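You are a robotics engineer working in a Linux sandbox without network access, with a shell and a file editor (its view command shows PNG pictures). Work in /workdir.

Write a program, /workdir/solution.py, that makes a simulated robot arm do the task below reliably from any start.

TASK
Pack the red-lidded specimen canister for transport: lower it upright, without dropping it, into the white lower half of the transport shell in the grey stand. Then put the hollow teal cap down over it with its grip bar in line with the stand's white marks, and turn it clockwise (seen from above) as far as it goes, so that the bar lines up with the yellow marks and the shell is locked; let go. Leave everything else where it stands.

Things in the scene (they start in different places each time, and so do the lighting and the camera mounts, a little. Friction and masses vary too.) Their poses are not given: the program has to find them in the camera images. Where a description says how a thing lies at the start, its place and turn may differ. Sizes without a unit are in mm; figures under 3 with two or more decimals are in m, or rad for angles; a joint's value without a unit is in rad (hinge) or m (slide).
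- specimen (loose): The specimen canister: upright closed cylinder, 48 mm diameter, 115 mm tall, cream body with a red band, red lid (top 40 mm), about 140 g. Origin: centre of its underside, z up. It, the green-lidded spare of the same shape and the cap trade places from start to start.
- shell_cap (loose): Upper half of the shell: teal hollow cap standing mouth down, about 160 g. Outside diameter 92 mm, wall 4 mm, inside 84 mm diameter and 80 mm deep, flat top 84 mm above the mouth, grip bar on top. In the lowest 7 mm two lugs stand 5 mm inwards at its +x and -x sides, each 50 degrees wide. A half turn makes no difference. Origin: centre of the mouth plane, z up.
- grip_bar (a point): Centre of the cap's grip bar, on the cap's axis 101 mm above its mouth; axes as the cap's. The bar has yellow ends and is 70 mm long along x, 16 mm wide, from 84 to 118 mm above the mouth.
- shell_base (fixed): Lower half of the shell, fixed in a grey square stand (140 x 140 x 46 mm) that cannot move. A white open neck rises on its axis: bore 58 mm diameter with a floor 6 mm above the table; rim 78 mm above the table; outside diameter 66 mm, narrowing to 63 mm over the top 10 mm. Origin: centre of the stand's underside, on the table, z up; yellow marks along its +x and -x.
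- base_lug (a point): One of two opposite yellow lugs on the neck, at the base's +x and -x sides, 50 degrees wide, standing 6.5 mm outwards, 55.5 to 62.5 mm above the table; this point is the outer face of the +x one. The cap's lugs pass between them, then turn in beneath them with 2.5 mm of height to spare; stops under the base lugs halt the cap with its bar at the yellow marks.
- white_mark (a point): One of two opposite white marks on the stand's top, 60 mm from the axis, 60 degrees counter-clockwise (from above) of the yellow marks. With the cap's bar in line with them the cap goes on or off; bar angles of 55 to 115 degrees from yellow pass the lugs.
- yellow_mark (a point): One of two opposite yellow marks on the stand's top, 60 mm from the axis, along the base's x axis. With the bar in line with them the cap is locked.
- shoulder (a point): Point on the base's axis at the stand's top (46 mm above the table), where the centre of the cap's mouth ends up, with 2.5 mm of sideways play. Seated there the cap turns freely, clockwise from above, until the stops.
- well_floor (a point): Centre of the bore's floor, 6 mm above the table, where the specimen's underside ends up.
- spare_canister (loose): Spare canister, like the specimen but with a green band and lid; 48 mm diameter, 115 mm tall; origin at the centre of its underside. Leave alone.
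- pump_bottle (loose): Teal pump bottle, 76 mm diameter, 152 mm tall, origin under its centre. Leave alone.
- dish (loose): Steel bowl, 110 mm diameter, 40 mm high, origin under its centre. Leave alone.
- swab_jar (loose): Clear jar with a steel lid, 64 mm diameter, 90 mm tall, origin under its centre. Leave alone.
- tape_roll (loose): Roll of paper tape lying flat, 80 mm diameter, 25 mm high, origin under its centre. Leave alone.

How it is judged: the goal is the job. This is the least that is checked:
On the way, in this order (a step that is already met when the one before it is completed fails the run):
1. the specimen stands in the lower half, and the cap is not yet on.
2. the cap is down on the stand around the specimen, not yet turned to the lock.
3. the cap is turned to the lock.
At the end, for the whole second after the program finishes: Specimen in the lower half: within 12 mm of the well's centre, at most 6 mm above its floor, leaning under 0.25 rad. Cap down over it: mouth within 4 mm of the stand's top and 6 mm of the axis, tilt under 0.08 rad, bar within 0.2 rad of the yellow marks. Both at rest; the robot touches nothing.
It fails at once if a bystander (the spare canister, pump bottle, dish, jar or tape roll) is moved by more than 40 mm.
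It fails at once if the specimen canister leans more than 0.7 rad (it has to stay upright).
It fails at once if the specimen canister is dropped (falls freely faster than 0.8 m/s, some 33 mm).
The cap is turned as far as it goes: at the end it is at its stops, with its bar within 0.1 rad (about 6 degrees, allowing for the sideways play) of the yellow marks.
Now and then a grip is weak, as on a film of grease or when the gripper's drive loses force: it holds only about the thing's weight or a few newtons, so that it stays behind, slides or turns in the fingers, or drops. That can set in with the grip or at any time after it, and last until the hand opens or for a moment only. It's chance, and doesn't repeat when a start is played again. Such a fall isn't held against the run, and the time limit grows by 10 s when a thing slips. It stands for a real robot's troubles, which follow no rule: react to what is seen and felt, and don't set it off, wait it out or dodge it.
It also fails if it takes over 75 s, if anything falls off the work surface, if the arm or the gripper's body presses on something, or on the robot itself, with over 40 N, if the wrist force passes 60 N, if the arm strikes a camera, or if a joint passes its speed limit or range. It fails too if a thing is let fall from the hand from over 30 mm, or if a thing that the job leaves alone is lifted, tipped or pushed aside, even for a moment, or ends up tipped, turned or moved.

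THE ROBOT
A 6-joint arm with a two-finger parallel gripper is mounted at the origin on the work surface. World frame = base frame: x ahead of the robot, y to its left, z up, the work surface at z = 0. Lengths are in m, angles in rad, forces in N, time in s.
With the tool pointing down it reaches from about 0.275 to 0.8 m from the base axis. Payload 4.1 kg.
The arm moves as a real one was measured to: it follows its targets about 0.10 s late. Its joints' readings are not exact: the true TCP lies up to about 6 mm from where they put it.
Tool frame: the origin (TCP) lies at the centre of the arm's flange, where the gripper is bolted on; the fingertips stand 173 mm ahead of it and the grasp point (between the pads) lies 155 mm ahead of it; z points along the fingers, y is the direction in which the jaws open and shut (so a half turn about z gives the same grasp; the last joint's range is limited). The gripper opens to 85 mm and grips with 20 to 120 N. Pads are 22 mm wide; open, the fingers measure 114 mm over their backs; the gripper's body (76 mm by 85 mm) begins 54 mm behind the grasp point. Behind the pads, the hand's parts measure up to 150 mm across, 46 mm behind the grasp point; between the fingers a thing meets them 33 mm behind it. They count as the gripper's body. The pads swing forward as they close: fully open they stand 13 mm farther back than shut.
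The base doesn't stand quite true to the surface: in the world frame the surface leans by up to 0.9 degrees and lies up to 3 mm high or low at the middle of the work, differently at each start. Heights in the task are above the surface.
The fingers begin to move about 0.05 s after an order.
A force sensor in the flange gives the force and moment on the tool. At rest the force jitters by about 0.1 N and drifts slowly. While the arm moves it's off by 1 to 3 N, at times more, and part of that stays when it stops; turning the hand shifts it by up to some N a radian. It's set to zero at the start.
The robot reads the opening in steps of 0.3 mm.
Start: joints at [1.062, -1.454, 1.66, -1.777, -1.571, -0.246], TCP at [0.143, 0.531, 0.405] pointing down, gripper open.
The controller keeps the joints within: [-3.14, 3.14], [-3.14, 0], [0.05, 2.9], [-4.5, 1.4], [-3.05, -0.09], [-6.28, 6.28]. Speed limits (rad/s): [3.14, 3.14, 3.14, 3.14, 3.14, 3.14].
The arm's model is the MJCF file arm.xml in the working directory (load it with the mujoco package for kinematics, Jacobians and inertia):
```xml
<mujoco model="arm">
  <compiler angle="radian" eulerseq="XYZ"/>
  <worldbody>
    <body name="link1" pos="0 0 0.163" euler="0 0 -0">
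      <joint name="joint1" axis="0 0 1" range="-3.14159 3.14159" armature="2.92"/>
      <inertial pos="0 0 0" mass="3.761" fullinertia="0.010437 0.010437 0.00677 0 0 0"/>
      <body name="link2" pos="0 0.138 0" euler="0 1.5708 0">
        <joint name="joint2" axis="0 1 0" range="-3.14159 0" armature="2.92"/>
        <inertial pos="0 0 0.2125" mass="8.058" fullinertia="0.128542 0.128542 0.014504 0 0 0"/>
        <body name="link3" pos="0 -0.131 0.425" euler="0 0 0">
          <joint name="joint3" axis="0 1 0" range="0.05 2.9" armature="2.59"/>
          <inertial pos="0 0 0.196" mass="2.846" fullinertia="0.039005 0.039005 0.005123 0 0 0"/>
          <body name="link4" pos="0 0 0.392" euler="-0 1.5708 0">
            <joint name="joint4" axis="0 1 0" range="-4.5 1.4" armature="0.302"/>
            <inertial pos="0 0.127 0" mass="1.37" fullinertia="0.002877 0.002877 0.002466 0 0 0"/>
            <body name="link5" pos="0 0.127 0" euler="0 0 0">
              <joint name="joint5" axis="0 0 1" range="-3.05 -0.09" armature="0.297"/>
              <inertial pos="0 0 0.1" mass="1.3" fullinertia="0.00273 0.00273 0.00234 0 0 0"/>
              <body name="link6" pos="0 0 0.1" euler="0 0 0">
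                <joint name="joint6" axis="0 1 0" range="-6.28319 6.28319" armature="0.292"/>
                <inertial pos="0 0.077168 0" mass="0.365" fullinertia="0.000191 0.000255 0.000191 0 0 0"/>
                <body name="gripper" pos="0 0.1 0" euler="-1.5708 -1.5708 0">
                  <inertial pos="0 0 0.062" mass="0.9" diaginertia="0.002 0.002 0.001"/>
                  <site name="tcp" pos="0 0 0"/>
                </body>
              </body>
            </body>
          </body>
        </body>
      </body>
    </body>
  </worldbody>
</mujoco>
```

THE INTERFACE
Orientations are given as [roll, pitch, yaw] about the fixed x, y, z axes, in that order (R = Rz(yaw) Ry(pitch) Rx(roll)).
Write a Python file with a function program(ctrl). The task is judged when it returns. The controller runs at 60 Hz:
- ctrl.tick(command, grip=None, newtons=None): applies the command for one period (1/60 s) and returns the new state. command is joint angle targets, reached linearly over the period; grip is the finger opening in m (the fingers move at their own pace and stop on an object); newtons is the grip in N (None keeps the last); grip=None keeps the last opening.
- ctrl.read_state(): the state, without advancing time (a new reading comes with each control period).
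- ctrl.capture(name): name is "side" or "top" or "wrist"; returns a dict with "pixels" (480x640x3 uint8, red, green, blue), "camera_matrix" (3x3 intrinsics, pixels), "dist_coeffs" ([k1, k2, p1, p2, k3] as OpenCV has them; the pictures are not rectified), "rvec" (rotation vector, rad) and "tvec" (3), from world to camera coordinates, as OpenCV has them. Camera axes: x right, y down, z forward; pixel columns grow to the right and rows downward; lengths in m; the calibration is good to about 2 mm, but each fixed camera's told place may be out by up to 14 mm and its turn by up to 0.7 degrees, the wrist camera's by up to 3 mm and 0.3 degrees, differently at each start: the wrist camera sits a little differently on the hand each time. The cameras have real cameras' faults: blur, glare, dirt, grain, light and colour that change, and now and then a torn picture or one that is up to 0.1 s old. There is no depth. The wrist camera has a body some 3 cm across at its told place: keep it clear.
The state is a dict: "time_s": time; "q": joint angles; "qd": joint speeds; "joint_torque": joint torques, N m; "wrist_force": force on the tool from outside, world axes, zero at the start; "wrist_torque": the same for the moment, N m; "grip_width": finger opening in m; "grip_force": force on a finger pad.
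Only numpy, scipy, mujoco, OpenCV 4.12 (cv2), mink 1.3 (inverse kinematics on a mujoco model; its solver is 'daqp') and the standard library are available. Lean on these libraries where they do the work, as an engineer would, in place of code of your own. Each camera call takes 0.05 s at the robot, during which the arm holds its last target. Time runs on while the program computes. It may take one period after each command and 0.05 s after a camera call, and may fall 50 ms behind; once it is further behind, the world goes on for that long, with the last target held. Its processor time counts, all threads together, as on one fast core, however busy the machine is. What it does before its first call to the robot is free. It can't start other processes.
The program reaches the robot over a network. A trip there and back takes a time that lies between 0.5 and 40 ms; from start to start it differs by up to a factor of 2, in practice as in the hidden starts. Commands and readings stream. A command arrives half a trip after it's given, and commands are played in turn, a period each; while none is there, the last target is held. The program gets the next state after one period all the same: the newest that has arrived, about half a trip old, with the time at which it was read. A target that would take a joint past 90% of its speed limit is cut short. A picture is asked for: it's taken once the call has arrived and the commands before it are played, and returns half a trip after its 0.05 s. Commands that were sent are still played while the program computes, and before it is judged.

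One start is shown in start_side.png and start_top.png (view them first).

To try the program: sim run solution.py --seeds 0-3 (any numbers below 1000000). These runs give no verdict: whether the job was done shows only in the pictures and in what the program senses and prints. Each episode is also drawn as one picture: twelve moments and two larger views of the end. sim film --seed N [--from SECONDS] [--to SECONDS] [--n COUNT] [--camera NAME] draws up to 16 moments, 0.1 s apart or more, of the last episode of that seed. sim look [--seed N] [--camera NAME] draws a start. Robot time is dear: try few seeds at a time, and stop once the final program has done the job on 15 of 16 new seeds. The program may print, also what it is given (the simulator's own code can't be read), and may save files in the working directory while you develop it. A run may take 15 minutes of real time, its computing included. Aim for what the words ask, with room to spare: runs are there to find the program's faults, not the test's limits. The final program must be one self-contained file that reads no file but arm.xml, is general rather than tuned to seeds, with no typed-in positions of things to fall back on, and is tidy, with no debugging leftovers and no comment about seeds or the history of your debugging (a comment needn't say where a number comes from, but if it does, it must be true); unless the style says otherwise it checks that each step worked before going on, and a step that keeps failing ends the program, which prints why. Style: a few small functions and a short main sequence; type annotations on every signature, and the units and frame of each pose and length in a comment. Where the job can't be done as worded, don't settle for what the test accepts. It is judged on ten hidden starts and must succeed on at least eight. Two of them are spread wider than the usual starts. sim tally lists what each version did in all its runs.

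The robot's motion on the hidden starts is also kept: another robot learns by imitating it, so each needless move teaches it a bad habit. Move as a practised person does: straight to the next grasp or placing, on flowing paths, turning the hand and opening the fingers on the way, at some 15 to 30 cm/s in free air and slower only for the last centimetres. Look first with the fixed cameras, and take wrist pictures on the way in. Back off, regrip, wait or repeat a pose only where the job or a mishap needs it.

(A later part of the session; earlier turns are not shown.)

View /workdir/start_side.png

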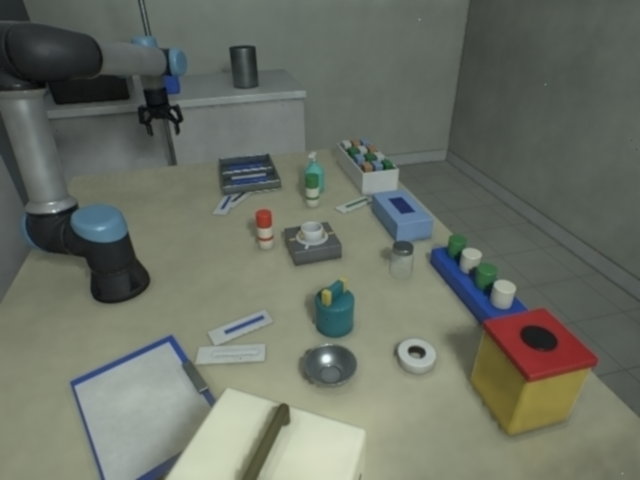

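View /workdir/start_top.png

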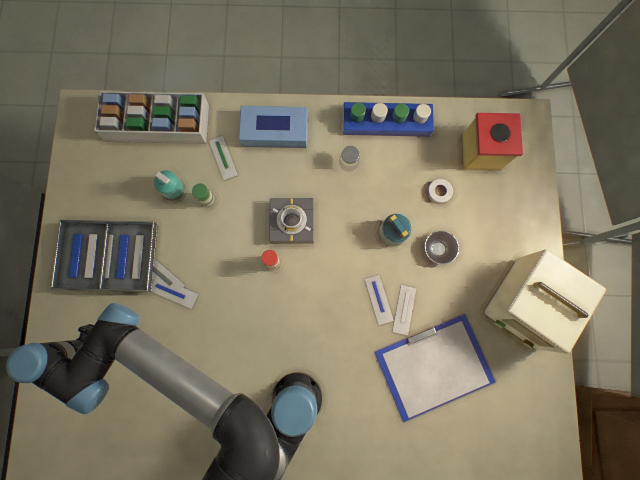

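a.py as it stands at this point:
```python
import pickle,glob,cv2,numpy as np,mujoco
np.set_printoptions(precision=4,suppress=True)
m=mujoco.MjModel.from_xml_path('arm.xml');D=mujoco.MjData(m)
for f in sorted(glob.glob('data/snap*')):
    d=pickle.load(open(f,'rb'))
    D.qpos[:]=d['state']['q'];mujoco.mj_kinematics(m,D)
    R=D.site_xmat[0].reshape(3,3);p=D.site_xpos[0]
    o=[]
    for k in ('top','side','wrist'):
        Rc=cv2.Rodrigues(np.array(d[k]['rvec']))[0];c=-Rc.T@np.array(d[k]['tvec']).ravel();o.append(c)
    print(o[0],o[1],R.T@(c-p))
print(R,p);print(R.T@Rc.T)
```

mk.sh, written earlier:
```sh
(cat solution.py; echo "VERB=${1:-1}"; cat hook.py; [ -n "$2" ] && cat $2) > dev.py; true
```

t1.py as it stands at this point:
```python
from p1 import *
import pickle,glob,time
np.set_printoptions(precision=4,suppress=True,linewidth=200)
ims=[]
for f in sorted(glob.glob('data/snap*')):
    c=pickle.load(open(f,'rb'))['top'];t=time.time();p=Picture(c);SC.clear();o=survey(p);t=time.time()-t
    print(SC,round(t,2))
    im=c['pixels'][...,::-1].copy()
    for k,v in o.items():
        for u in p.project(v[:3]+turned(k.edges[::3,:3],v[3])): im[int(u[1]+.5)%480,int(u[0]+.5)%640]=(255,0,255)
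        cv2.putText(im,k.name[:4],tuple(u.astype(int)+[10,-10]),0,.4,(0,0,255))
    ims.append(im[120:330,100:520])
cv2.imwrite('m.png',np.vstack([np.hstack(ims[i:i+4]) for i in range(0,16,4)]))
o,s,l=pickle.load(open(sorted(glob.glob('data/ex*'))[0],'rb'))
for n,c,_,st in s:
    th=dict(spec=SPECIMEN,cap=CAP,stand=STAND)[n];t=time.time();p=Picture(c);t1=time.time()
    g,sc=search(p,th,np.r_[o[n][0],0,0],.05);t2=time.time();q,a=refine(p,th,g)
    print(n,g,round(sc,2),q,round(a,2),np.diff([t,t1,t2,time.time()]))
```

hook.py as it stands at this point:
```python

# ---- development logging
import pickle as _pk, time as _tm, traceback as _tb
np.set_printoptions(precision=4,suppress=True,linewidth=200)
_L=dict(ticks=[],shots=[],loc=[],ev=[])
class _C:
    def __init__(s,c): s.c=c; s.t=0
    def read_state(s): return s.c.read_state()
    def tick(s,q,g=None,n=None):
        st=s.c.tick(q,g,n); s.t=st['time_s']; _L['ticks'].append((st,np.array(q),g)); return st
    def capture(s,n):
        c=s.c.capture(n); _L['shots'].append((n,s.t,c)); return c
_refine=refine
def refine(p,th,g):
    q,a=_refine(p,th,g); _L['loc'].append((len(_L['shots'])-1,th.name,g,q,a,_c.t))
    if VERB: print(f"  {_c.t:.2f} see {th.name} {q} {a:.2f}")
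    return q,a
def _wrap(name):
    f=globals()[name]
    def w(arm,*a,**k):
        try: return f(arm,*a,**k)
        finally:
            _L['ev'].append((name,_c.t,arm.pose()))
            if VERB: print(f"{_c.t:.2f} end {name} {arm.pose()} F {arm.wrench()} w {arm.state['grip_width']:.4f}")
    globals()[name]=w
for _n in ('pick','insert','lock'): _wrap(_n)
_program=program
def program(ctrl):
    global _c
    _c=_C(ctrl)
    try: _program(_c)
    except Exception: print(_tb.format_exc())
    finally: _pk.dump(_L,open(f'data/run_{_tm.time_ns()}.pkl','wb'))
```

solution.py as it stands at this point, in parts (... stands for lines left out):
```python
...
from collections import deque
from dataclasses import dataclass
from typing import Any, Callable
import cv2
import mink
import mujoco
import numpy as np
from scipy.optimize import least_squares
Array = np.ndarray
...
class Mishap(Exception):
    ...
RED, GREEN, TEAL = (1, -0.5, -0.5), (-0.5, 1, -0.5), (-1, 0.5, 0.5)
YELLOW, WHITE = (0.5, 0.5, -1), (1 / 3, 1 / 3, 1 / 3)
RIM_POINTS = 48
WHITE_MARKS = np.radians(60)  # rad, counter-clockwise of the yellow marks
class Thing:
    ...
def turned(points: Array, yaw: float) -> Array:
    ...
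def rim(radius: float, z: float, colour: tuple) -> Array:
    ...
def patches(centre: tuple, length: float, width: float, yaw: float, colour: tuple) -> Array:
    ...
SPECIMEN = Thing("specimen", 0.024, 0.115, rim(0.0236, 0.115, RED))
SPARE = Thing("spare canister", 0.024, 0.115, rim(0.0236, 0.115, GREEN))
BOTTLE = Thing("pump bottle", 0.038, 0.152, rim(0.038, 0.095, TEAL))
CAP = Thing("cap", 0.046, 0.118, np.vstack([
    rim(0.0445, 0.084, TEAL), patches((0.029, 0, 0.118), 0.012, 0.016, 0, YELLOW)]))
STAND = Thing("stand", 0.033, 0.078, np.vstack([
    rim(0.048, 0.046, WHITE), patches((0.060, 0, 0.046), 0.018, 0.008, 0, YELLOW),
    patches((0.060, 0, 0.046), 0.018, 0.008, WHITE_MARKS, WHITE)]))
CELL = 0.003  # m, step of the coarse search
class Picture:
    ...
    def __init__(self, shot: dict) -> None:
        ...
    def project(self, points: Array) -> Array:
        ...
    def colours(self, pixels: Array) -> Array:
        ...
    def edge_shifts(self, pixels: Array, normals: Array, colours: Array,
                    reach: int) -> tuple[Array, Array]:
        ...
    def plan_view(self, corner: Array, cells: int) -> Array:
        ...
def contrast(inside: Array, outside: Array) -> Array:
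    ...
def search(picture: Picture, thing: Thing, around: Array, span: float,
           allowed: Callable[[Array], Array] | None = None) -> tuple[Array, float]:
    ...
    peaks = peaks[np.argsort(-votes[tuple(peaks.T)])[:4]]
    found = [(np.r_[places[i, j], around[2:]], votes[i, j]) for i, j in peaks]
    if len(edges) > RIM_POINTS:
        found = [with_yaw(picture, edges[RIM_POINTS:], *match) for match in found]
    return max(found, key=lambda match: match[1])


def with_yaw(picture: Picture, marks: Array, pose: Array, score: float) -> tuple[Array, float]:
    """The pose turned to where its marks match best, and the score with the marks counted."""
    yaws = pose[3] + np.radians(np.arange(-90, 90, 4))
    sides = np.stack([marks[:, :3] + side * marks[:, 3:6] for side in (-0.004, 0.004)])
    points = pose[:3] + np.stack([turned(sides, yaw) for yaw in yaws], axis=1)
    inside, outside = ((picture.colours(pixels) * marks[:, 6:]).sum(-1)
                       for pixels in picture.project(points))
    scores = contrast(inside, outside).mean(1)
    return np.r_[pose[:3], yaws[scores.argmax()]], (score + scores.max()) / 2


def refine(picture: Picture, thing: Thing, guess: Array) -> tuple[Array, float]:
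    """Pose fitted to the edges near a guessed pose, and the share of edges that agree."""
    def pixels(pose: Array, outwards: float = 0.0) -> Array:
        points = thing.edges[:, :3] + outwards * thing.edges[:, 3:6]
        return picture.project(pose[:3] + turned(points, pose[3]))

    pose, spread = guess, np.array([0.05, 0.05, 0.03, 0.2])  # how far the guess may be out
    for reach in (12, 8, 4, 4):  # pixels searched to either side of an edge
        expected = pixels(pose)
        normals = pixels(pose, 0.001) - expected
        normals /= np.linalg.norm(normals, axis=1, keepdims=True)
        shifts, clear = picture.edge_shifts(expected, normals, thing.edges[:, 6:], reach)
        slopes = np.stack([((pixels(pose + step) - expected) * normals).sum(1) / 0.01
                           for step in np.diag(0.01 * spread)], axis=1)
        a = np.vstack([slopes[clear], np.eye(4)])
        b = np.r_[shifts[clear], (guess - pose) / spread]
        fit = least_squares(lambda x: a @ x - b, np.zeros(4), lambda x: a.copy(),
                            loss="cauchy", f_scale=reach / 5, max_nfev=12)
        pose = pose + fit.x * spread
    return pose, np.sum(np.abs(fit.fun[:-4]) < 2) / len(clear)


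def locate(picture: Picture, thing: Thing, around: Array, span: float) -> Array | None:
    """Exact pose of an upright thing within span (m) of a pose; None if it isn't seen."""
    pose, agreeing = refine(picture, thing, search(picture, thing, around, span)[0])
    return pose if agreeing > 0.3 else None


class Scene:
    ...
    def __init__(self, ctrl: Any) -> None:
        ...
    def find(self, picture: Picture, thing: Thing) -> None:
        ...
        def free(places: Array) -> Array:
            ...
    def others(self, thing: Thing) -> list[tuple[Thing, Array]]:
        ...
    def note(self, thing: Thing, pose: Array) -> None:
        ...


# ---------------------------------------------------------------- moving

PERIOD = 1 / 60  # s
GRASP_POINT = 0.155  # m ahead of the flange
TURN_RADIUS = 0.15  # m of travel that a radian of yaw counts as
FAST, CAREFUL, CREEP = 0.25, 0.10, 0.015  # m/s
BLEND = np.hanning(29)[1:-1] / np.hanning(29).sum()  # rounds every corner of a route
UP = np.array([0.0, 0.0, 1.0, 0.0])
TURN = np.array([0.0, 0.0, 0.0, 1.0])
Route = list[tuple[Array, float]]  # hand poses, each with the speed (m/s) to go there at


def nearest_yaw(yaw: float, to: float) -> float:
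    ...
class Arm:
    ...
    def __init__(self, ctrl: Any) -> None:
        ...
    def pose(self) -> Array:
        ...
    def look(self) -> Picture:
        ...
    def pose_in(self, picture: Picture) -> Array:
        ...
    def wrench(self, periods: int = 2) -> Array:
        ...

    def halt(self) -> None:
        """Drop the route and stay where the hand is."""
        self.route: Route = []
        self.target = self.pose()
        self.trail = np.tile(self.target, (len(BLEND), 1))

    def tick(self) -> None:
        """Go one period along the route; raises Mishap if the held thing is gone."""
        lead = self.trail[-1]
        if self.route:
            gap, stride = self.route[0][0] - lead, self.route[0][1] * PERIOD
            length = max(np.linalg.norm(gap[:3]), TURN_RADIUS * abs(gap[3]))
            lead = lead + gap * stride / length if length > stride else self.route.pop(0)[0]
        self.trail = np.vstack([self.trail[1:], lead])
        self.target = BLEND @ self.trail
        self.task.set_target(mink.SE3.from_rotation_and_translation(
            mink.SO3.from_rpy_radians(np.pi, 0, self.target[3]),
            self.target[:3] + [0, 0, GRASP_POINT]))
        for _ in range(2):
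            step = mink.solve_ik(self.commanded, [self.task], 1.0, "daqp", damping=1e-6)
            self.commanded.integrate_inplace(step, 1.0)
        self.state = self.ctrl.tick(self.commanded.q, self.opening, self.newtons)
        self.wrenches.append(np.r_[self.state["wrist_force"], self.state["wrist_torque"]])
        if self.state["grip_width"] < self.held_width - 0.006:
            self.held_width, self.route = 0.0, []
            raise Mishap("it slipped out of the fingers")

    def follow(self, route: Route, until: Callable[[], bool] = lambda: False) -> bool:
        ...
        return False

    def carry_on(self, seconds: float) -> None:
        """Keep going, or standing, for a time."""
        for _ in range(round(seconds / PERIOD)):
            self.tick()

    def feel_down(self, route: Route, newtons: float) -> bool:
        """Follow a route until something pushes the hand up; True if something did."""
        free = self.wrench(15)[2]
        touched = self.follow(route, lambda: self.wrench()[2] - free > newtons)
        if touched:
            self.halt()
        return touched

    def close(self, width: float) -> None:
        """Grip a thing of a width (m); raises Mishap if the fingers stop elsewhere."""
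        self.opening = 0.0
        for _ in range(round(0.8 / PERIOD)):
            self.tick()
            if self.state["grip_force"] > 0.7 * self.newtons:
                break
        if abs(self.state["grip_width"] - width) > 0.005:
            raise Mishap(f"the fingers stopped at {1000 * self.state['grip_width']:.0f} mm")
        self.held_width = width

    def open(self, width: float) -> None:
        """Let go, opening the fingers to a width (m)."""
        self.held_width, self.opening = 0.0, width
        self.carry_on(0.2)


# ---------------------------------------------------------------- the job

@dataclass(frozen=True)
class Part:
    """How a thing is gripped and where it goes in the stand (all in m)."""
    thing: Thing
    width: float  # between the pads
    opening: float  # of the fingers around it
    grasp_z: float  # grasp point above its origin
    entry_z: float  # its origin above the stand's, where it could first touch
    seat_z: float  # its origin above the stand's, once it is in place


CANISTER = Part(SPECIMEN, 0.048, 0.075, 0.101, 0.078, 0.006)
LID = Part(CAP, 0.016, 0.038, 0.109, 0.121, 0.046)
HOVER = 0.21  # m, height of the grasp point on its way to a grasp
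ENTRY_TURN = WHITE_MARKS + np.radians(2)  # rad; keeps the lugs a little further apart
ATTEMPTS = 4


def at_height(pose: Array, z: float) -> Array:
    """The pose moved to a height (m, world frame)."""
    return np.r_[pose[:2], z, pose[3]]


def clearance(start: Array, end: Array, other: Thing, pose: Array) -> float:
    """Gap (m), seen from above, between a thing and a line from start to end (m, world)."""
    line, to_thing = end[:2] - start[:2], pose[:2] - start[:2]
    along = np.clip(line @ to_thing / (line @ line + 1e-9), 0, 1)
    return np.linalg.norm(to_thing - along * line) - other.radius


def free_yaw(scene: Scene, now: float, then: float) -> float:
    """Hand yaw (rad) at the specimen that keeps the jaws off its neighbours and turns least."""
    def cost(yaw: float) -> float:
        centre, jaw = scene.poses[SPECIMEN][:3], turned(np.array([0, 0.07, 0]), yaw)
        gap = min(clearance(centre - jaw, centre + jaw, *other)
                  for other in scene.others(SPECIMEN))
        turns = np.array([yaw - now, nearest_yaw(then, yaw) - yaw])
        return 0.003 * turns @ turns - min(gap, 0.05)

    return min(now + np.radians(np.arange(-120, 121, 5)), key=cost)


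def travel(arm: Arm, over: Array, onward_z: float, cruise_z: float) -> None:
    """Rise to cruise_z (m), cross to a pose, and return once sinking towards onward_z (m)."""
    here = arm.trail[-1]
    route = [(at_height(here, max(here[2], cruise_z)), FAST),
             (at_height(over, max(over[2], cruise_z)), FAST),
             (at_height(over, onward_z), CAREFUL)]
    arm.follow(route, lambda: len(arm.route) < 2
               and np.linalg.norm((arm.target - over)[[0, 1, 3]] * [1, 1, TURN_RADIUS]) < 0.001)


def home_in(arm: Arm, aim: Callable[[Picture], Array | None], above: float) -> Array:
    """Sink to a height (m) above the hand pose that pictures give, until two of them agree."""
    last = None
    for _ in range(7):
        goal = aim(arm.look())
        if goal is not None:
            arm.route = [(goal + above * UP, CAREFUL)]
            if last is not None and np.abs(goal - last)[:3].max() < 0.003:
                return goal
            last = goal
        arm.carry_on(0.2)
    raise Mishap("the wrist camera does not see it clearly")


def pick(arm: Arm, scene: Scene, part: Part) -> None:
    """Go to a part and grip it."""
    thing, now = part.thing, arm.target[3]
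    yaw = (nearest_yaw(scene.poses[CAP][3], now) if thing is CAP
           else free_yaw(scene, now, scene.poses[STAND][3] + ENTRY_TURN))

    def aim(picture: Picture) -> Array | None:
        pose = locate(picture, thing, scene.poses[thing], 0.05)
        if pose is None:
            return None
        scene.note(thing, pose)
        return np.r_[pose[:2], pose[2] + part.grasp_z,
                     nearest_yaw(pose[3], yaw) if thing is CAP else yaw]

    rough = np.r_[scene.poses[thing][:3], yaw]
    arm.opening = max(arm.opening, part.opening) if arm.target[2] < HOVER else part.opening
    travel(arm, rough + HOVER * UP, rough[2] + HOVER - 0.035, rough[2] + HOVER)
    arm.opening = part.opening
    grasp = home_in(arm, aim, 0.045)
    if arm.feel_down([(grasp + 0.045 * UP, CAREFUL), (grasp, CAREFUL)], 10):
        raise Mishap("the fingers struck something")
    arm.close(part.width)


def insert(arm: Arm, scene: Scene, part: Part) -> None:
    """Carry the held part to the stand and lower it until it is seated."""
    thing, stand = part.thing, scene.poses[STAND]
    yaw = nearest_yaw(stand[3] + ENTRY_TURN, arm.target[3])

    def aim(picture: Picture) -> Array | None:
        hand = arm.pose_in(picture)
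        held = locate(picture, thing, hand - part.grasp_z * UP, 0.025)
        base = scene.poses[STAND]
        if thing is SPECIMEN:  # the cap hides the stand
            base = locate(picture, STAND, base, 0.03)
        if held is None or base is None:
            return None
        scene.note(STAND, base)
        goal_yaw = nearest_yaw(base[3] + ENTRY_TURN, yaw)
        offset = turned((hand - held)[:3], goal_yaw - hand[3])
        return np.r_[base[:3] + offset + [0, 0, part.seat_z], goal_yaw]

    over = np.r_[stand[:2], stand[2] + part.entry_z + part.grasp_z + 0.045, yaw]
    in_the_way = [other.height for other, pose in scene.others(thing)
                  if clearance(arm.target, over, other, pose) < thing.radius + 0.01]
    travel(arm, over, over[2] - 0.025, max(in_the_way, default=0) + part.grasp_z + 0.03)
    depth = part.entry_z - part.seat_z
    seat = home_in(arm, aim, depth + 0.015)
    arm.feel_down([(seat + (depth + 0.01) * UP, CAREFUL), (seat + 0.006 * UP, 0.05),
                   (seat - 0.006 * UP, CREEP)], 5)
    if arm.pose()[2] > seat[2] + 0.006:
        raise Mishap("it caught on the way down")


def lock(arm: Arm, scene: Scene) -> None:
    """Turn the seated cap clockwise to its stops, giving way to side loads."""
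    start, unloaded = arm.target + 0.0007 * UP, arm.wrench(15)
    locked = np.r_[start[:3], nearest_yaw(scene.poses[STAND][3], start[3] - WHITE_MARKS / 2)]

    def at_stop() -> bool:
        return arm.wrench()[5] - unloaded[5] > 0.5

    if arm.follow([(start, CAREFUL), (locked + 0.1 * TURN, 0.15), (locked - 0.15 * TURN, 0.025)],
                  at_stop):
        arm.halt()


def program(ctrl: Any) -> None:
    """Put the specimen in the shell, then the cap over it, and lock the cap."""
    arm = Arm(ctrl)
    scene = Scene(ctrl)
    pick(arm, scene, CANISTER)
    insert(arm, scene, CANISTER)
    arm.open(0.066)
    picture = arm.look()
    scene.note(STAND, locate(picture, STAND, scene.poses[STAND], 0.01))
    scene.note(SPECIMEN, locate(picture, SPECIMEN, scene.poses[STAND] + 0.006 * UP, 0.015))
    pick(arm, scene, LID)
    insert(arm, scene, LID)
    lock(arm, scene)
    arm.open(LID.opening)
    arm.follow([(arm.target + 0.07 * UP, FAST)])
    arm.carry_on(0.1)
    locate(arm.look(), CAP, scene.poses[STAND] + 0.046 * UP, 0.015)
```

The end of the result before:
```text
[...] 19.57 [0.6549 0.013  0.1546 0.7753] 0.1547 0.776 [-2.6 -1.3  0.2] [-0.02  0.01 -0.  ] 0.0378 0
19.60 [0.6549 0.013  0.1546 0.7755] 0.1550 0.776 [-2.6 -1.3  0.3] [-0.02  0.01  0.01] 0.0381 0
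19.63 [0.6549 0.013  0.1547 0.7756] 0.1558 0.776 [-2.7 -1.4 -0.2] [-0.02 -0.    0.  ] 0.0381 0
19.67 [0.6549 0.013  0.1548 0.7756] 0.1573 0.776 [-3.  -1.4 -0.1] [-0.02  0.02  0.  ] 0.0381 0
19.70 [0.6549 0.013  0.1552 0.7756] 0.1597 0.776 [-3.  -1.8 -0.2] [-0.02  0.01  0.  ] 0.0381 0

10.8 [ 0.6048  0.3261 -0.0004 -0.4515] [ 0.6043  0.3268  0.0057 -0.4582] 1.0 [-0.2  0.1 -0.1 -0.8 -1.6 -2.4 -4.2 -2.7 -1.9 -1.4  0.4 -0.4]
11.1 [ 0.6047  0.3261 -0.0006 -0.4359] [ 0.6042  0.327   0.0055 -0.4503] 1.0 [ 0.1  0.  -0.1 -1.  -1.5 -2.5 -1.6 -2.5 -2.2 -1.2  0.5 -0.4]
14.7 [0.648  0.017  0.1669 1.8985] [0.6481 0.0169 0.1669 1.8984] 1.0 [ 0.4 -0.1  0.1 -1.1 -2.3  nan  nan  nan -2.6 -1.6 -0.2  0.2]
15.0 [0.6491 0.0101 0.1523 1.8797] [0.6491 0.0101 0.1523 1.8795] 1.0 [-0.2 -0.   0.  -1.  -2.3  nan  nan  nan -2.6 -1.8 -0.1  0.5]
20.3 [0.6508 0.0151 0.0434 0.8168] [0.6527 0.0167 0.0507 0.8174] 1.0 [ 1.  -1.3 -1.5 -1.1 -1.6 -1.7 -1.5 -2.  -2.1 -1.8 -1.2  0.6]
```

```bash
cd /workdir; python - <<'E'
s=open('solution.py').read()
a=s.index('def with_yaw(');b=s.index('def refine(')
s=s[:a]+'''def with_yaw(picture: Picture, marks: Array, pose: Array, score: float) -> tuple[Array, float]:
    """The pose turned and nudged to where its marks match best, and the score with them."""
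    yaws = pose[3] + np.radians(np.arange(-90, 90, 4))
    nudges = np.mgrid[-1:2, -1:2, 0:1].reshape(3, -1).T * 0.004
    centres = picture.project(pose[:3] + [0, 0, marks[0, 2]] + nudges)
    sides = np.stack([marks[:, :3] + side * marks[:, 3:6] for side in (-0.004, 0.004)])
    pixels = picture.project(pose[:3] + np.stack([turned(sides, yaw) for yaw in yaws], axis=1))
    pixels = pixels[:, None] + (centres - centres.mean(0))[:, None, None]
    inside, outside = ((picture.colours(side) * marks[:, 6:]).sum(-1)
                       for side in pixels.reshape(2, -1, len(marks), 2))
    scores = contrast(inside, outside).mean(1)
    nudge, yaw = divmod(scores.argmax(), len(yaws))
    return np.r_[pose[:3] + nudges[nudge], yaws[yaw]], (score + scores.max()) / 2


'''+s[b:]
s=s.replace("agreeing > 0.3","agreeing > 0.35")
s=s.replace("FAST, CAREFUL, CREEP = 0.25, 0.10, 0.015  # m/s","FAST, SINK, FEEL, CREEP = 0.25, 0.15, 0.03, 0.015  # m/s")
s=s.replace('''    def tick(self)''','''    def shift(self, step: Array) -> None:
        """Move the hand and its whole route by a small step (a pose difference)."""
        self.trail = self.trail + step
        self.route = [(pose + step, speed) for pose, speed in self.route]

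    def tick(self)''')
a=s.index('    def feel_down(');b=s.index('    def close(')
s=s[:a]+'''    def feel_down(self, route: Route, newtons: float) -> Array | None:
        """Follow a route until something pushes the hand up; the wrench felt, or None."""
        free = self.wrench(15)
        if not self.follow(route, lambda: (self.wrench() - free)[2] > newtons):
            return None
        self.halt()
        self.carry_on(0.05)
        return self.wrench(4) - free

'''+s[b:]
s=s[:s.index('@dataclass(frozen=True)\nclass Part')]+'''@dataclass(frozen=True)
class Part:
    """How a thing is gripped and how it goes into the stand (lengths in m)."""
    thing: Thing
    width: float  # between the pads
    opening: float  # of the fingers around it
    grasp_z: float  # grasp point above its origin
    clear_z: float  # its origin above the stand's, where it just passes over everything there
    tight_z: float  # ... where it enters the close fit
    seat_z: float  # ... once it is in place
    escape: float  # sideways step towards the point at which it has caught


INNER = Part(SPECIMEN, 0.048, 0.072, 0.101, 0.078, 0.078, 0.006, -0.003)
OUTER = Part(CAP, 0.016, 0.038, 0.109, 0.121, 0.066, 0.046, 0.002)
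HOVER = 0.22  # m, height of the grasp point on its way to a grasp
ENTRY_TURN = WHITE_MARKS + np.radians(2)  # rad; keeps the lugs a little further apart
ATTEMPTS = 4
Aim = Callable[[Picture], Array | None]  # the hand pose to go to, judged from a wrist picture


def at_height(pose: Array, z: float) -> Array:
    """The pose moved to a height (m, world frame)."""
    return np.r_[pose[:2], z, pose[3]]


def clearance(start: Array, end: Array, other: Thing, pose: Array) -> float:
    """Gap (m), seen from above, between a thing and a line from start to end (m, world)."""
    line, to_thing = end[:2] - start[:2], pose[:2] - start[:2]
    along = np.clip(line @ to_thing / (line @ line + 1e-9), 0, 1)
    return np.linalg.norm(to_thing - along * line) - other.radius


def free_yaw(scene: Scene, now: float, then: float) -> float:
    """Hand yaw (rad) at the specimen that keeps the jaws off its neighbours and turns least."""
    def cost(yaw: float) -> float:
        centre, jaw = scene.poses[SPECIMEN][:3], turned(np.array([0, 0.07, 0]), yaw)
        gap = min(clearance(centre - jaw, centre + jaw, *other)
                  for other in scene.others(SPECIMEN))
        turns = np.array([yaw - now, nearest_yaw(then, yaw) - yaw])
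        return 0.003 * turns @ turns - min(gap, 0.05)

    return min(now + np.radians(np.arange(-120, 121, 5)), key=cost)


def is_seated(scene: Scene, part: Part) -> bool:
    """Whether the part was last seen in its place in the stand."""
    off = scene.poses[part.thing] - scene.poses[STAND] - part.seat_z * UP
    return np.linalg.norm(off[:2]) < 0.012 and abs(off[2]) < 0.008


def travel(arm: Arm, to: Array, cruise_z: float) -> None:
    """Rise to cruise_z (m), cross over to a hand pose, and return while sinking towards it."""
    here = arm.trail[-1]
    arm.follow([(at_height(here, max(here[2], cruise_z)), FAST), (at_height(to, cruise_z), FAST),
                (to, SINK)], lambda: len(arm.route) < 2
               and np.linalg.norm((arm.target - to) * [1, 1, 0, TURN_RADIUS]) < 0.002)


def home_in(arm: Arm, aim: Aim, above: float) -> Array:
    """Sink to a height (m) above the hand pose that pictures give, until two of them agree."""
    last = None
    for _ in range(8):
        goal = aim(arm.look())
        if goal is not None:
            arm.route = [(goal + above * UP, SINK)]
            if last is not None and np.abs(goal - last)[:3].max() < 0.003:
                return goal
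            last = goal
        arm.carry_on(0.15)
    raise Mishap("the wrist camera does not see it clearly")


def pick(arm: Arm, scene: Scene, part: Part) -> None:
    """Go to a part and grip it."""
    thing, now = part.thing, arm.target[3]
    yaw = (nearest_yaw(scene.poses[CAP][3], now) if thing is CAP
           else free_yaw(scene, now, scene.poses[STAND][3] + ENTRY_TURN))

    def aim(picture: Picture) -> Array | None:
        pose = locate(picture, thing, scene.poses[thing], 0.05)
        if pose is None:
            return None
        scene.note(thing, pose)
        return np.r_[pose[:2], pose[2] + part.grasp_z,
                     nearest_yaw(pose[3], yaw) if thing is CAP else yaw]

    over = np.r_[scene.poses[thing][:3], yaw] + HOVER * UP
    travel(arm, over - 0.05 * UP, over[2])
    arm.opening = part.opening
    grasp = home_in(arm, aim, 0.035)
    if arm.feel_down([(grasp + 0.035 * UP, SINK), (grasp, 0.08)], 10) is not None:
        raise Mishap("the fingers struck something")
    arm.close(part.width)


def seat_pose(arm: Arm, scene: Scene, part: Part, picture: Picture) -> Array | None:
    """The hand pose that seats the held part, from how the picture shows it in the fingers."""
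    hand, stand = arm.pose_in(picture), scene.poses[STAND]
    held = locate(picture, part.thing, hand - part.grasp_z * UP, 0.025)
    if part is INNER:  # the cap would hide the stand
        stand = locate(picture, STAND, stand, 0.04)
    if held is None or stand is None:
        return None
    scene.note(STAND, stand)
    yaw = nearest_yaw(stand[3] + ENTRY_TURN, hand[3])
    return np.r_[stand[:3] + turned((hand - held)[:3], yaw - hand[3]), yaw] + part.seat_z * UP


def carry(arm: Arm, scene: Scene, part: Part) -> Array:
    """Bring the held part over the stand; returns the hand pose that will seat it."""
    stand = scene.poses[STAND]
    over = np.r_[stand[:3], nearest_yaw(stand[3] + ENTRY_TURN, arm.target[3])]
    over += (part.clear_z + part.grasp_z) * UP
    underway = arm.target + 0.1 * (over - arm.target)
    tops = [other.height + part.grasp_z + 0.03 for other, pose in scene.others(part.thing)
            if clearance(underway, over, other, pose) < part.thing.radius + 0.01]
    above = part.tight_z - part.seat_z + 0.02
    travel(arm, over + 0.01 * UP, max([over[2] + 0.035, arm.target[2] + 0.14] + tops))
    return home_in(arm, lambda picture: seat_pose(arm, scene, part, picture), above)


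def lower(arm: Arm, scene: Scene, part: Part, seat: Array) -> None:
    """Lower the held part to a hand pose, stepping aside wherever it catches."""
    tight, aside = part.tight_z - part.seat_z, np.zeros(4)
    legs = [(tight + 0.012, SINK), (tight - 0.006, FEEL), (0.008, 0.08), (-0.006, CREEP)]
    for _ in range(ATTEMPTS):
        felt = arm.feel_down([(seat + aside + z * UP, speed) for z, speed in legs
                              if seat[2] + z < arm.trail[-1][2] + 0.001], 5)
        if felt is not None and arm.target[2] < seat[2] + 0.005:
            return
        seat = seat_pose(arm, scene, part, arm.look())  # it may have slid in the fingers
        if seat is None:
            raise Mishap("the wrist camera does not see it in the fingers")
        if arm.target[2] < seat[2] + 0.005:
            return
        if felt is not None:
            moment = felt[3:] - np.cross([0, 0, -GRASP_POINT - part.grasp_z], felt[:3])
            aside[:2] += part.escape * np.array([-moment[1], moment[0]]) / np.hypot(*moment[:2])
        arm.follow([(arm.target + 0.006 * UP, FEEL), (seat + aside + (tight + 0.016) * UP, FEEL)])
    raise Mishap("it keeps catching on the way down")


def lock(arm: Arm, scene: Scene) -> None:
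    """Turn the seated cap clockwise until the stops are felt, giving way to side loads."""
    start = arm.target + 0.0012 * UP
    locked = np.r_[start[:3], nearest_yaw(scene.poses[STAND][3], start[3] - WHITE_MARKS / 2)]
    near = np.r_[start[:3], min(start[3], locked[3] + 0.1)]

    def at_stops() -> bool:
        moment = arm.wrench()[3:]
        arm.shift(0.002 * PERIOD * np.array([-moment[1], moment[0], 0, 0]))
        return moment[2] > 0.6

    if arm.follow([(start, SINK), (near, SINK), (locked - 0.15 * TURN, FEEL)], at_stops):
        arm.halt()


def release_specimen(arm: Arm, scene: Scene) -> None:
    """Let go, check that the specimen stands in the well, and measure the stand from close by."""
    arm.open(INNER.opening)
    for _ in range(ATTEMPTS):
        picture = arm.look()
        stand = locate(picture, STAND, scene.poses[STAND], 0.01)
        specimen = locate(picture, SPECIMEN, scene.poses[STAND] + INNER.seat_z * UP, 0.015)
        if stand is not None and specimen is not None:
            scene.note(STAND, stand)
            scene.note(SPECIMEN, specimen)
            if is_seated(scene, INNER):
                return
    raise Mishap("it is not seen standing in the well")


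def release_cap(arm: Arm, scene: Scene) -> None:
    """Let go, withdraw, and check that the cap is down with its bar at the yellow marks."""
    arm.open(OUTER.opening)
    find_again(arm, scene, OUTER)
    stand_yaw = scene.poses[STAND][3]
    short = nearest_yaw(scene.poses[CAP][3], stand_yaw) - stand_yaw
    if not is_seated(scene, OUTER) or abs(short) > 0.07:
        raise Mishap(f"it is not locked (bar {np.degrees(short):.0f} degrees from the marks)")


def find_again(arm: Arm, scene: Scene, part: Part) -> None:
    """Lift the empty hand and find the part upright, at the stand or on the table."""
    arm.open(part.opening)
    arm.follow([(at_height(arm.trail[-1], max(arm.trail[-1][2], HOVER)), FAST)])
    places = [(scene.poses[STAND] + part.seat_z * UP, 0.03, 0.03),
              (at_height(arm.target, 0), 0.15, 0.015)]  # pose, span and height tolerance (m)
    for _ in range(ATTEMPTS):
        arm.carry_on(0.1)
        picture = arm.look()
        for around, span, tolerance in places:
            pose = locate(picture, part.thing, around, span)
            if pose is not None and abs(pose[2] - around[2]) < tolerance:
                scene.note(part.thing, pose)
                return
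    arm.follow([(arm.home, FAST)])
    scene.find(Picture(arm.ctrl.capture("top")), part.thing)


def pack_specimen(arm: Arm, scene: Scene) -> None:
    """Stand the specimen in the lower half."""
    if not arm.held_width:
        if is_seated(scene, INNER):
            return
        pick(arm, scene, INNER)
    lower(arm, scene, INNER, carry(arm, scene, INNER))
    release_specimen(arm, scene)


def close_shell(arm: Arm, scene: Scene) -> None:
    """Put the cap down over the specimen and lock it."""
    if not arm.held_width:
        pick(arm, scene, OUTER)
    seat = arm.target if is_seated(scene, OUTER) else carry(arm, scene, OUTER)
    lower(arm, scene, OUTER, seat)
    lock(arm, scene)
    release_cap(arm, scene)


def program(ctrl: Any) -> None:
    """Pack the specimen and close the shell, taking a step up again after a mishap."""
    arm = Arm(ctrl)
    scene = Scene(ctrl)
    for step, part in ((pack_specimen, INNER), (close_shell, OUTER)):
        for _ in range(ATTEMPTS):
            try:
                step(arm, scene)
                break
            except Mishap as mishap:
                print(f"{part.thing.name}: {mishap}")
                if not arm.held_width:
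                    find_again(arm, scene, part)
        else:
            print(f"stopped: the {part.thing.name} is not in place after {ATTEMPTS} attempts")
            return
    print("done: the specimen is packed and the shell is locked")
'''
open('solution.py','w').write(s)
E
sed -i "s/('pick','insert','lock')/('pick','carry','lower','lock')/" hook.py
cat > t1.py <<'E'
from solution import *
import solution,pickle,glob,time
np.set_printoptions(precision=3,suppress=True,linewidth=200)
class C:
    def __init__(s,c): s.c=c
    def capture(s,n): return s.c[n]
ims=[]
for f in sorted(glob.glob('data/snap*')):
    c=pickle.load(open(f,'rb'));t=time.time();o=Scene(C(c)).poses;t=time.time()-t;c=c['top'];p=Picture(c)
    print(o[CAP],o[STAND],np.linalg.norm(o[BOTTLE][:2]-o[CAP][:2]).round(3),np.linalg.norm(o[BOTTLE][:2]-o[SPECIMEN][:2]).round(3),round(t,2),refine(p,CAP,o[CAP]))
E
python t1.py;  sh mk.sh; sim run dev.py --seeds 0,5,11
```

```text
[ 0.519 -0.337  0.    -1.082] [ 0.608 -0.159  0.    -0.873] 0.771 0.104 0.17 (array([ 0.519, -0.337, -0.004, -1.104]), np.float64(0.9444444444444444))
[ 0.588  0.347  0.    -0.454] [0.638 0.039 0.    0.803] 0.128 0.285 0.15 (array([ 0.585,  0.345,  0.022, -0.454]), np.float64(0.875))
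[ 0.562  0.217  0.    -1.292] [ 0.572 -0.132  0.    -0.733] 0.233 0.13 0.15 (array([ 0.558,  0.211,  0.03 , -1.286]), np.float64(0.8472222222222222))
[0.599 0.22  0.    0.803] [ 0.53   0.072  0.    -0.733] 0.203 0.252 0.17 (array([ 0.6  ,  0.221, -0.001,  0.787]), np.float64(0.8611111111111112))
[ 0.51   0.069  0.    -0.384] [ 0.614 -0.102  0.     0.175] 0.337 0.656 0.14 (array([ 0.504,  0.067,  0.019, -0.365]), np.float64(0.9166666666666666))
[ 0.437 -0.197  0.     0.733] [ 0.594 -0.069  0.    -0.384] 0.646 0.097 0.15 (array([ 0.437, -0.2  , -0.001,  0.734]), np.float64(1.0))
[0.512 0.235 0.    0.873] [ 0.515  0.045  0.    -0.454] 0.268 0.884 0.16 (array([0.512, 0.231, 0.015, 0.923]), np.float64(0.8888888888888888))
[0.431 0.064 0.    1.501] [ 0.659  0.015  0.    -0.244] 0.404 0.113 0.16 (array([0.43 , 0.06 , 0.014, 1.49 ]), np.float64(1.0))
[ 0.401  0.154  0.    -1.571] [0.549 0.013 0.    0.524] 0.326 0.158 0.14 (array([ 0.402,  0.153,  0.01 , -1.538]), np.float64(0.9027777777777778))
[ 0.485 -0.258  0.     0.663] [0.549 0.004 0.    0.524] 0.972 0.578 0.17 (array([ 0.484, -0.259,  0.001,  0.684]), np.float64(0.9444444444444444))
[ 0.464  0.072  0.    -1.152] [ 0.59  -0.054  0.    -0.663] 0.399 0.253 0.14 (array([ 0.463,  0.071,  0.012, -1.109]), np.float64(1.0))
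[0.509 0.271 0.    1.501] [ 0.548 -0.105  0.    -0.873] 0.148 0.73 0.15 (array([0.509, 0.27 , 0.006, 1.474]), np.float64(0.875))
[0.522 0.372 0.    0.105] [ 0.602  0.033  0.    -0.593] 0.146 0.26 0.14 (array([0.518, 0.367, 0.021, 0.115]), np.float64(0.9305555555555556))
[ 0.471 -0.288  0.    -0.175] [ 0.618  0.012  0.    -0.454] 0.714 0.264 0.17 (array([ 0.47 , -0.287,  0.015, -0.159]), np.float64(0.9305555555555556))
[ 0.449  0.311  0.    -0.454] [ 0.665 -0.003  0.     0.663] 0.178 0.235 0.14 (array([ 0.447,  0.309,  0.022, -0.458]), np.float64(0.8888888888888888))
[ 0.558 -0.281  0.     0.593] [ 0.615 -0.033  0.    -0.803] 0.748 0.107 0.15 (array([ 0.556, -0.283,  0.003,  0.605]), np.float64(0.8888888888888888))
seed 0: ran (34.53 s, 0.15 s of it while the program computed)
  peaks (forces smoothed over 0.04 s; joint_speed as a share of its limit): {'wrist_N': 14.33, 'joint_speed': 0.39}
  printed:
      2.46 see specimen [ 0.5582  0.3325  0.0056 -0.3196] 1.00
      2.66 see specimen [ 0.5582  0.3327  0.0063 -0.4828] 1.00
    3.85 end pick [0.5582 0.3327 0.1073 0.7844] F [ 3.2749 -1.5532  6.6655  0.0131  0.2302 -0.0191] w 0.0471
      6.70 see specimen [ 0.5971 -0.149   0.1427  0.0407] 0.88
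      6.70 see stand [ 0.6011 -0.1623  0.005  -0.8856] 0.77
      6.90 see specimen [ 0.5983 -0.159   0.1269  0.0877] 0.88
      6.90 see stand [ 0.6012 -0.1621  0.0051 -0.8813] 0.76
    6.90 end carry [ 0.5973 -0.1591  0.226   0.2095] F [ 6.7751 -6.2418  0.9141 -0.2504 -0.2301 -0.0666] w 0.0471
    9.34 end lower [ 0.6005 -0.1621  0.1091  0.2009] F [ 6.4739 -3.788  10.4158  0.6185  0.1417 -0.085 ] w 0.0471
      9.54 see stand [ 0.6014 -0.1621  0.0051 -0.8829] 0.62
      9.54 see specimen [ 0.6015 -0.1615  0.0099 -0.8665] 0.83
      11.16 see cap [ 0.5128 -0.3387 -0.0017 -1.1062] 0.71
      11.36 see cap [ 0.513  -0.3385 -0.0007 -1.092 ] 0.76
    12.48 end pick [ 0.5129 -0.3385  0.1083 -1.0921] F [  3.4158 -15.1057   2.9073  -0.3401  -0.2431  -0.1281] w 0.0155
      14.23 see cap [ 0.5974 -0.1716  0.1622  0.1154] 0.54
      14.43 see cap [ 0.6017 -0.1627  0.1493  0.1797] 0.53
    14.43 end carry [ 0.6012 -0.1625  0.2523  0.195 ] F [ 7.1147 -6.0776 -1.626  -0.1953 -0.2531 -0.0687] w 0.0155
    16.21 end lower [ 0.6011 -0.1621  0.1558  0.1992] F [ 4.6886 -5.6136  9.8251  0.0575  0.2009 -0.0461] w 0.0155
    18.66 end lock [ 0.6003 -0.1646  0.1566 -1.0085] F [ -4.619  -16.6919   0.8392  -1.043    2.6831   0.6188] w 0.0155
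      19.79 see cap [ 0.5991 -0.1645  0.0469 -1.0143] 0.61
    cap: it is not locked (bar -8 degrees from the marks)
      20.16 see cap [ 0.5991 -0.1644  0.047  -1.0134] 0.61
      20.43 see cap [ 0.5991 -0.1644  0.0468 -1.0164] 0.61
      20.63 see cap [ 0.5991 -0.1643  0.0469 -1.0164] 0.72
    22.07 end pick [ 0.5991 -0.1643  0.1559 -1.0164] F [  3.5235 -16.7848  -2.2181  -0.8051   0.0642   0.0013] w 0.0155
    22.40 end lower [ 0.5989 -0.1645  0.1556 -1.0164] F [ -1.5175 -15.1724   8.1426  -0.4089   1.3628  -0.0272] w 0.0155
    22.90 end lock [ 0.5987 -0.1645  0.1559 -1.0298] F [  4.4745 -14.4947  -8.6619  -0.5006  -0.4273   0.4098] w 0.0155
      24.03 see cap [ 0.5988 -0.1646  0.0469 -1.0264] 0.61
    cap: it is not locked (bar -8 degrees from the marks)
      24.41 see cap [ 0.5989 -0.1646  0.0471 -1.0271] 0.65
      24.68 see cap [ 0.599  -0.1648  0.0471 -1.0284] 0.62
      24.88 see cap [ 0.599  -0.1647  0.0476 -1.0286] 0.74
    26.32 end pick [ 0.599  -0.1647  0.1566 -1.0285] F [  3.4136 -17.8219  -2.9746  -0.9932   0.0467   0.0745] w 0.0155
    26.85 end lower [ 0.5991 -0.1651  0.1542 -1.0287] F [ -0.4003 -17.6703  10.7671  -1.0237   0.9028  -0.1129] w 0.0164
    27.28 end lock [ 0.5989 -0.1653  0.1552 -1.0318] F [  3.5012 -15.6185  -0.502   -0.556   -0.0613  -0.0377] w 0.0161
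      28.43 see cap [ 0.5985 -0.1649  0.0464 -1.0297] 0.65
    cap: it is not locked (bar -8 degrees from the marks)
      28.80 see cap [ 0.5986 -0.1651  0.0467 -1.0275] 0.62
      29.07 see cap [ 0.5985 -0.1648  0.0462 -1.0325] 0.61
      29.27 see cap [ 0.5986 -0.1649  0.0469 -1.0288] 0.74
    30.72 end pick [ 0.5986 -0.1649  0.1559 -1.0287] F [  2.2047 -15.4012   0.5719  -0.4263   0.1751   0.1063] w 0.0155
    31.23 end lower [ 0.5988 -0.1652  0.154  -1.0284] F [ -2.3936 -15.2485  15.2588  -0.4466   1.5248   0.3246] w 0.0155
    31.67 end lock [ 0.5986 -0.1653  0.1547 -1.0313] F [  3.8888 -15.138   -2.5611  -0.3798  -0.223    0.3507] w 0.0155
      32.82 see cap [ 0.5981 -0.1648  0.0462 -1.0345] 0.62
    cap: it is not locked (bar -9 degrees from the marks)
      33.18 see cap [ 0.5982 -0.1648  0.0462 -1.0351] 0.64
    stopped: the cap is not in place after 4 attempts
seed 5: ran (23.77 s, 0.23 s of it while the program computed)
  peaks (forces smoothed over 0.04 s; joint_speed as a share of its limit): {'wrist_N': 47.3, 'joint_speed': 0.32}
  printed:
      2.46 see specimen [ 0.5843  0.3415 -0.0012 -0.0583] 1.00
      2.66 see specimen [ 0.578   0.3448  0.0019 -0.0442] 1.00
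      2.86 see specimen [ 0.578   0.345   0.0024 -0.0205] 1.00
    3.97 end pick [0.578  0.345  0.1034 1.0462] F [ 0.1537  0.3181  5.6754 -0.0036  0.2333  0.0095] w 0.0471
      6.48 see specimen [ 0.6057 -0.0545  0.1388  0.664 ] 0.85
      6.48 see stand [ 0.5986 -0.0694 -0.0019 -0.4053] 0.74
      6.68 see specimen [ 0.6062 -0.0657  0.1227  0.6281] 0.85
      6.68 see stand [ 0.5987 -0.069  -0.0012 -0.4012] 0.74
    6.68 end carry [ 0.6062 -0.0659  0.2221  0.698 ] F [ 3.2271  0.3551  0.1172 -0.0612 -0.1634 -0.0145] w 0.0471
    9.05 end lower [ 0.599  -0.0692  0.1037  0.681 ] F [ 0.314   2.0076 12.7696  0.7427  0.8255 -0.0451] w 0.0471
      9.25 see stand [ 0.5987 -0.0686 -0.0003 -0.3995] 0.61
      9.25 see specimen [ 0.5994 -0.0684  0.0042 -0.3799] 0.90
      10.89 see cap [ 0.4418 -0.2038 -0.0108  0.7122] 0.83
      11.09 see cap [ 0.4421 -0.2037 -0.01    0.7086] 0.82
    12.12 end pick [ 0.4425 -0.2041  0.1008  0.7086] F [-0.5323  2.2264 23.2172  1.0202  1.0873  0.0074] w 0.0381
    cap: the fingers struck something
      13.29 see cap [ 0.5808 -0.0438  0.0709  0.7825] 0.08
      13.29 see cap [ 0.4425 -0.2038 -0.0092  0.7233] 0.82
      13.50 see cap [ 0.4425 -0.2038 -0.0092  0.7199] 0.82
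      13.70 see cap [ 0.4424 -0.2037 -0.0097  0.7181] 0.81
    15.04 end pick [ 0.4439 -0.2049  0.1019  0.7183] F [-0.7952  2.4191 45.8883  1.2971  1.3791  0.0936] w 0.0178
      16.84 see cap [ 0.5906 -0.0755  0.1499  0.7125] 0.47
      17.04 see cap [ 0.5984 -0.0686  0.1369  0.7097] 0.44
    17.04 end carry [ 0.5982 -0.069   0.2469  0.6831] F [ 2.3729  0.1459  0.2639 -0.015  -0.1499  0.002 ] w 0.0155
    19.21 end lower [ 0.5988 -0.0691  0.1509  0.6826] F [0.2238 0.0065 7.2053 0.1484 0.2105 0.0086] w 0.0155
    21.18 end lock [ 0.5981 -0.0704  0.1518 -0.4296] F [ 1.4054 -6.1352  0.13   -1.2465  1.1372  0.6689] w 0.0155
      22.34 see cap [ 0.5999 -0.0724  0.0442 -0.3918] 0.76
    done: the specimen is packed and the shell is locked
seed 11: ran (36.27 s, 0.08 s of it while the program computed)
  peaks (forces smoothed over 0.04 s; joint_speed as a share of its limit): {'wrist_N': 11.83, 'joint_speed': 0.34}
  printed:
      4.01 see specimen [ 0.4184 -0.3125 -0.0047 -0.0709] 1.00
      4.21 see specimen [ 0.4185 -0.3119 -0.004  -0.0458] 1.00
    5.47 end pick [ 0.4185 -0.3119  0.0971  0.7844] F [-1.2573  0.9562  7.4089  0.1826  0.0603  0.0268] w 0.0471
      7.33 see specimen [ 0.5624 -0.1218  0.1338  0.415 ] 0.81
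      7.33 see stand [ 0.5662 -0.1091 -0.002  -0.8585] 0.77
      7.53 see specimen [ 0.5683 -0.1138  0.1166  0.3734] 0.85
      7.53 see stand [ 0.5657 -0.109  -0.0022 -0.8606] 0.74
    7.53 end carry [ 0.5661 -0.1148  0.2159  0.2117] F [-2.7736  1.7997 -0.7482 -0.0102 -0.0493  0.0284] w 0.0471
    9.81 end lower [ 0.5637 -0.1099  0.1035  0.2216] F [-5.8536  3.1402 13.5792  0.5545  1.0787  0.0626] w 0.0471
      10.01 see stand [ 0.5656 -0.1083 -0.0004 -0.8583] 0.61
      10.01 see specimen [ 0.5636 -0.1096  0.004  -0.7601] 0.75
      12.34 see cap [ 0.5332  0.2689 -0.0077  1.4403] 0.72
      12.55 see cap [ 0.5331  0.2687 -0.0072  1.4418] 0.76
    13.73 end pick [0.5332 0.2687 0.102  1.4418] F [-1.3983  0.0582  9.0615 -0.0656 -0.1156 -0.0138] w 0.0155
      16.22 see cap [ 0.5663 -0.0975  0.1551  0.2493] 0.57
      16.43 see cap [ 0.5671 -0.1072  0.1429  0.2181] 0.54
    16.43 end carry [ 0.5656 -0.1077  0.2468  0.2259] F [-2.2773  2.1811 -0.4477 -0.0777 -0.0217  0.0271] w 0.0155
    18.24 end lower [ 0.5643 -0.1088  0.1504  0.2238] F [-4.6121  2.4772 10.4078  0.2061  0.5194  0.024 ] w 0.0155
    20.71 end lock [ 0.5641 -0.1081  0.1516 -0.9868] F [-5.154   2.6942  1.2567 -0.5464  1.3087  0.6176] w 0.0155
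      21.88 see cap [ 0.5628 -0.11    0.0422 -0.9883] 0.76
    cap: it is not locked (bar -7 degrees from the marks)
      22.25 see cap [ 0.5631 -0.1101  0.0427 -0.9873] 0.76
      22.62 see cap [ 0.5631 -0.1101  0.0426 -0.9913] 0.82
      22.82 see cap [ 0.5628 -0.1103  0.0419 -0.989 ] 0.79
    24.14 end pick [ 0.5629 -0.1102  0.151  -0.9889] F [ 2.6249  7.3732 -0.9872  0.712  -0.8078  0.215 ] w 0.0155
    24.44 end lower [ 0.563  -0.1101  0.151  -0.9889] F [-3.4555  7.5303  8.3763  0.6963  0.5662 -0.1084] w 0.0155
    24.96 end lock [ 0.563  -0.1098  0.1513 -1.0053] F [-0.0841  4.8135 -9.1147  0.0526 -0.4088  0.4944] w 0.0155
      26.12 see cap [ 0.5625 -0.1094  0.0417 -1.0014] 0.71
    cap: it is not locked (bar -8 degrees from the marks)
      26.50 see cap [ 0.5625 -0.1095  0.0417 -1.0008] 0.71
      26.75 see cap [ 0.5625 -0.1095  0.0419 -1.0033] 0.72
      26.96 see cap [ 0.5626 -0.1097  0.042  -1.0035] 0.79
    28.39 end pick [ 0.5626 -0.1097  0.1511 -1.0034] F [ 1.3697  4.5493 -3.1169  0.1744 -0.6526  0.2272] w 0.0155
    28.74 end lower [ 0.5628 -0.1097  0.1507 -1.0031] F [-3.6499  5.497   8.8984  0.362   0.7372  0.2616] w 0.0155
    29.18 end lock [ 0.5627 -0.1095  0.151  -1.0067] F [  1.4317   3.945  -10.8025  -0.2055  -0.9075   0.3925] w 0.0155
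      30.34 see cap [ 0.5625 -0.1098  0.0423 -1.0056] 0.75
    cap: it is not locked (bar -8 degrees from the marks)
      30.72 see cap [ 0.5626 -0.1099  0.0423 -1.0061] 0.75
      30.97 see cap [ 0.5625 -0.1097  0.0422 -1.0054] 0.74
      31.17 see cap [ 0.5625 -0.11    0.0421 -1.0051] 0.79
    32.61 end pick [ 0.5625 -0.1099  0.1511 -1.0051] F [ 2.3495  5.1797 -3.5818  0.3108 -0.8257  0.2185] w 0.0155
    32.96 end lower [ 0.5627 -0.1099  0.1508 -1.0047] F [-2.4479  5.2261  7.6888  0.3151  0.4314  0.2785] w 0.0155
    33.38 end lock [ 0.5627 -0.1097  0.1511 -1.007 ] F [  1.6469   4.0475 -10.7766  -0.2073  -0.9455   0.341 ] w 0.0155
      34.54 see cap [ 0.5625 -0.11    0.0426 -1.0069] 0.76
    cap: it is not locked (bar -9 degrees from the marks)
      34.91 see cap [ 0.5626 -0.1102  0.0427 -1.0064] 0.75
    stopped: the cap is not in place after 4 attempts
seed 0 drawn, picture: /workdir/pics/film_21_0.png
seed 5 drawn, picture: /workdir/pics/film_21_5.png
seed 11 drawn, picture: /workdir/pics/film_21_11.png
3 run
```

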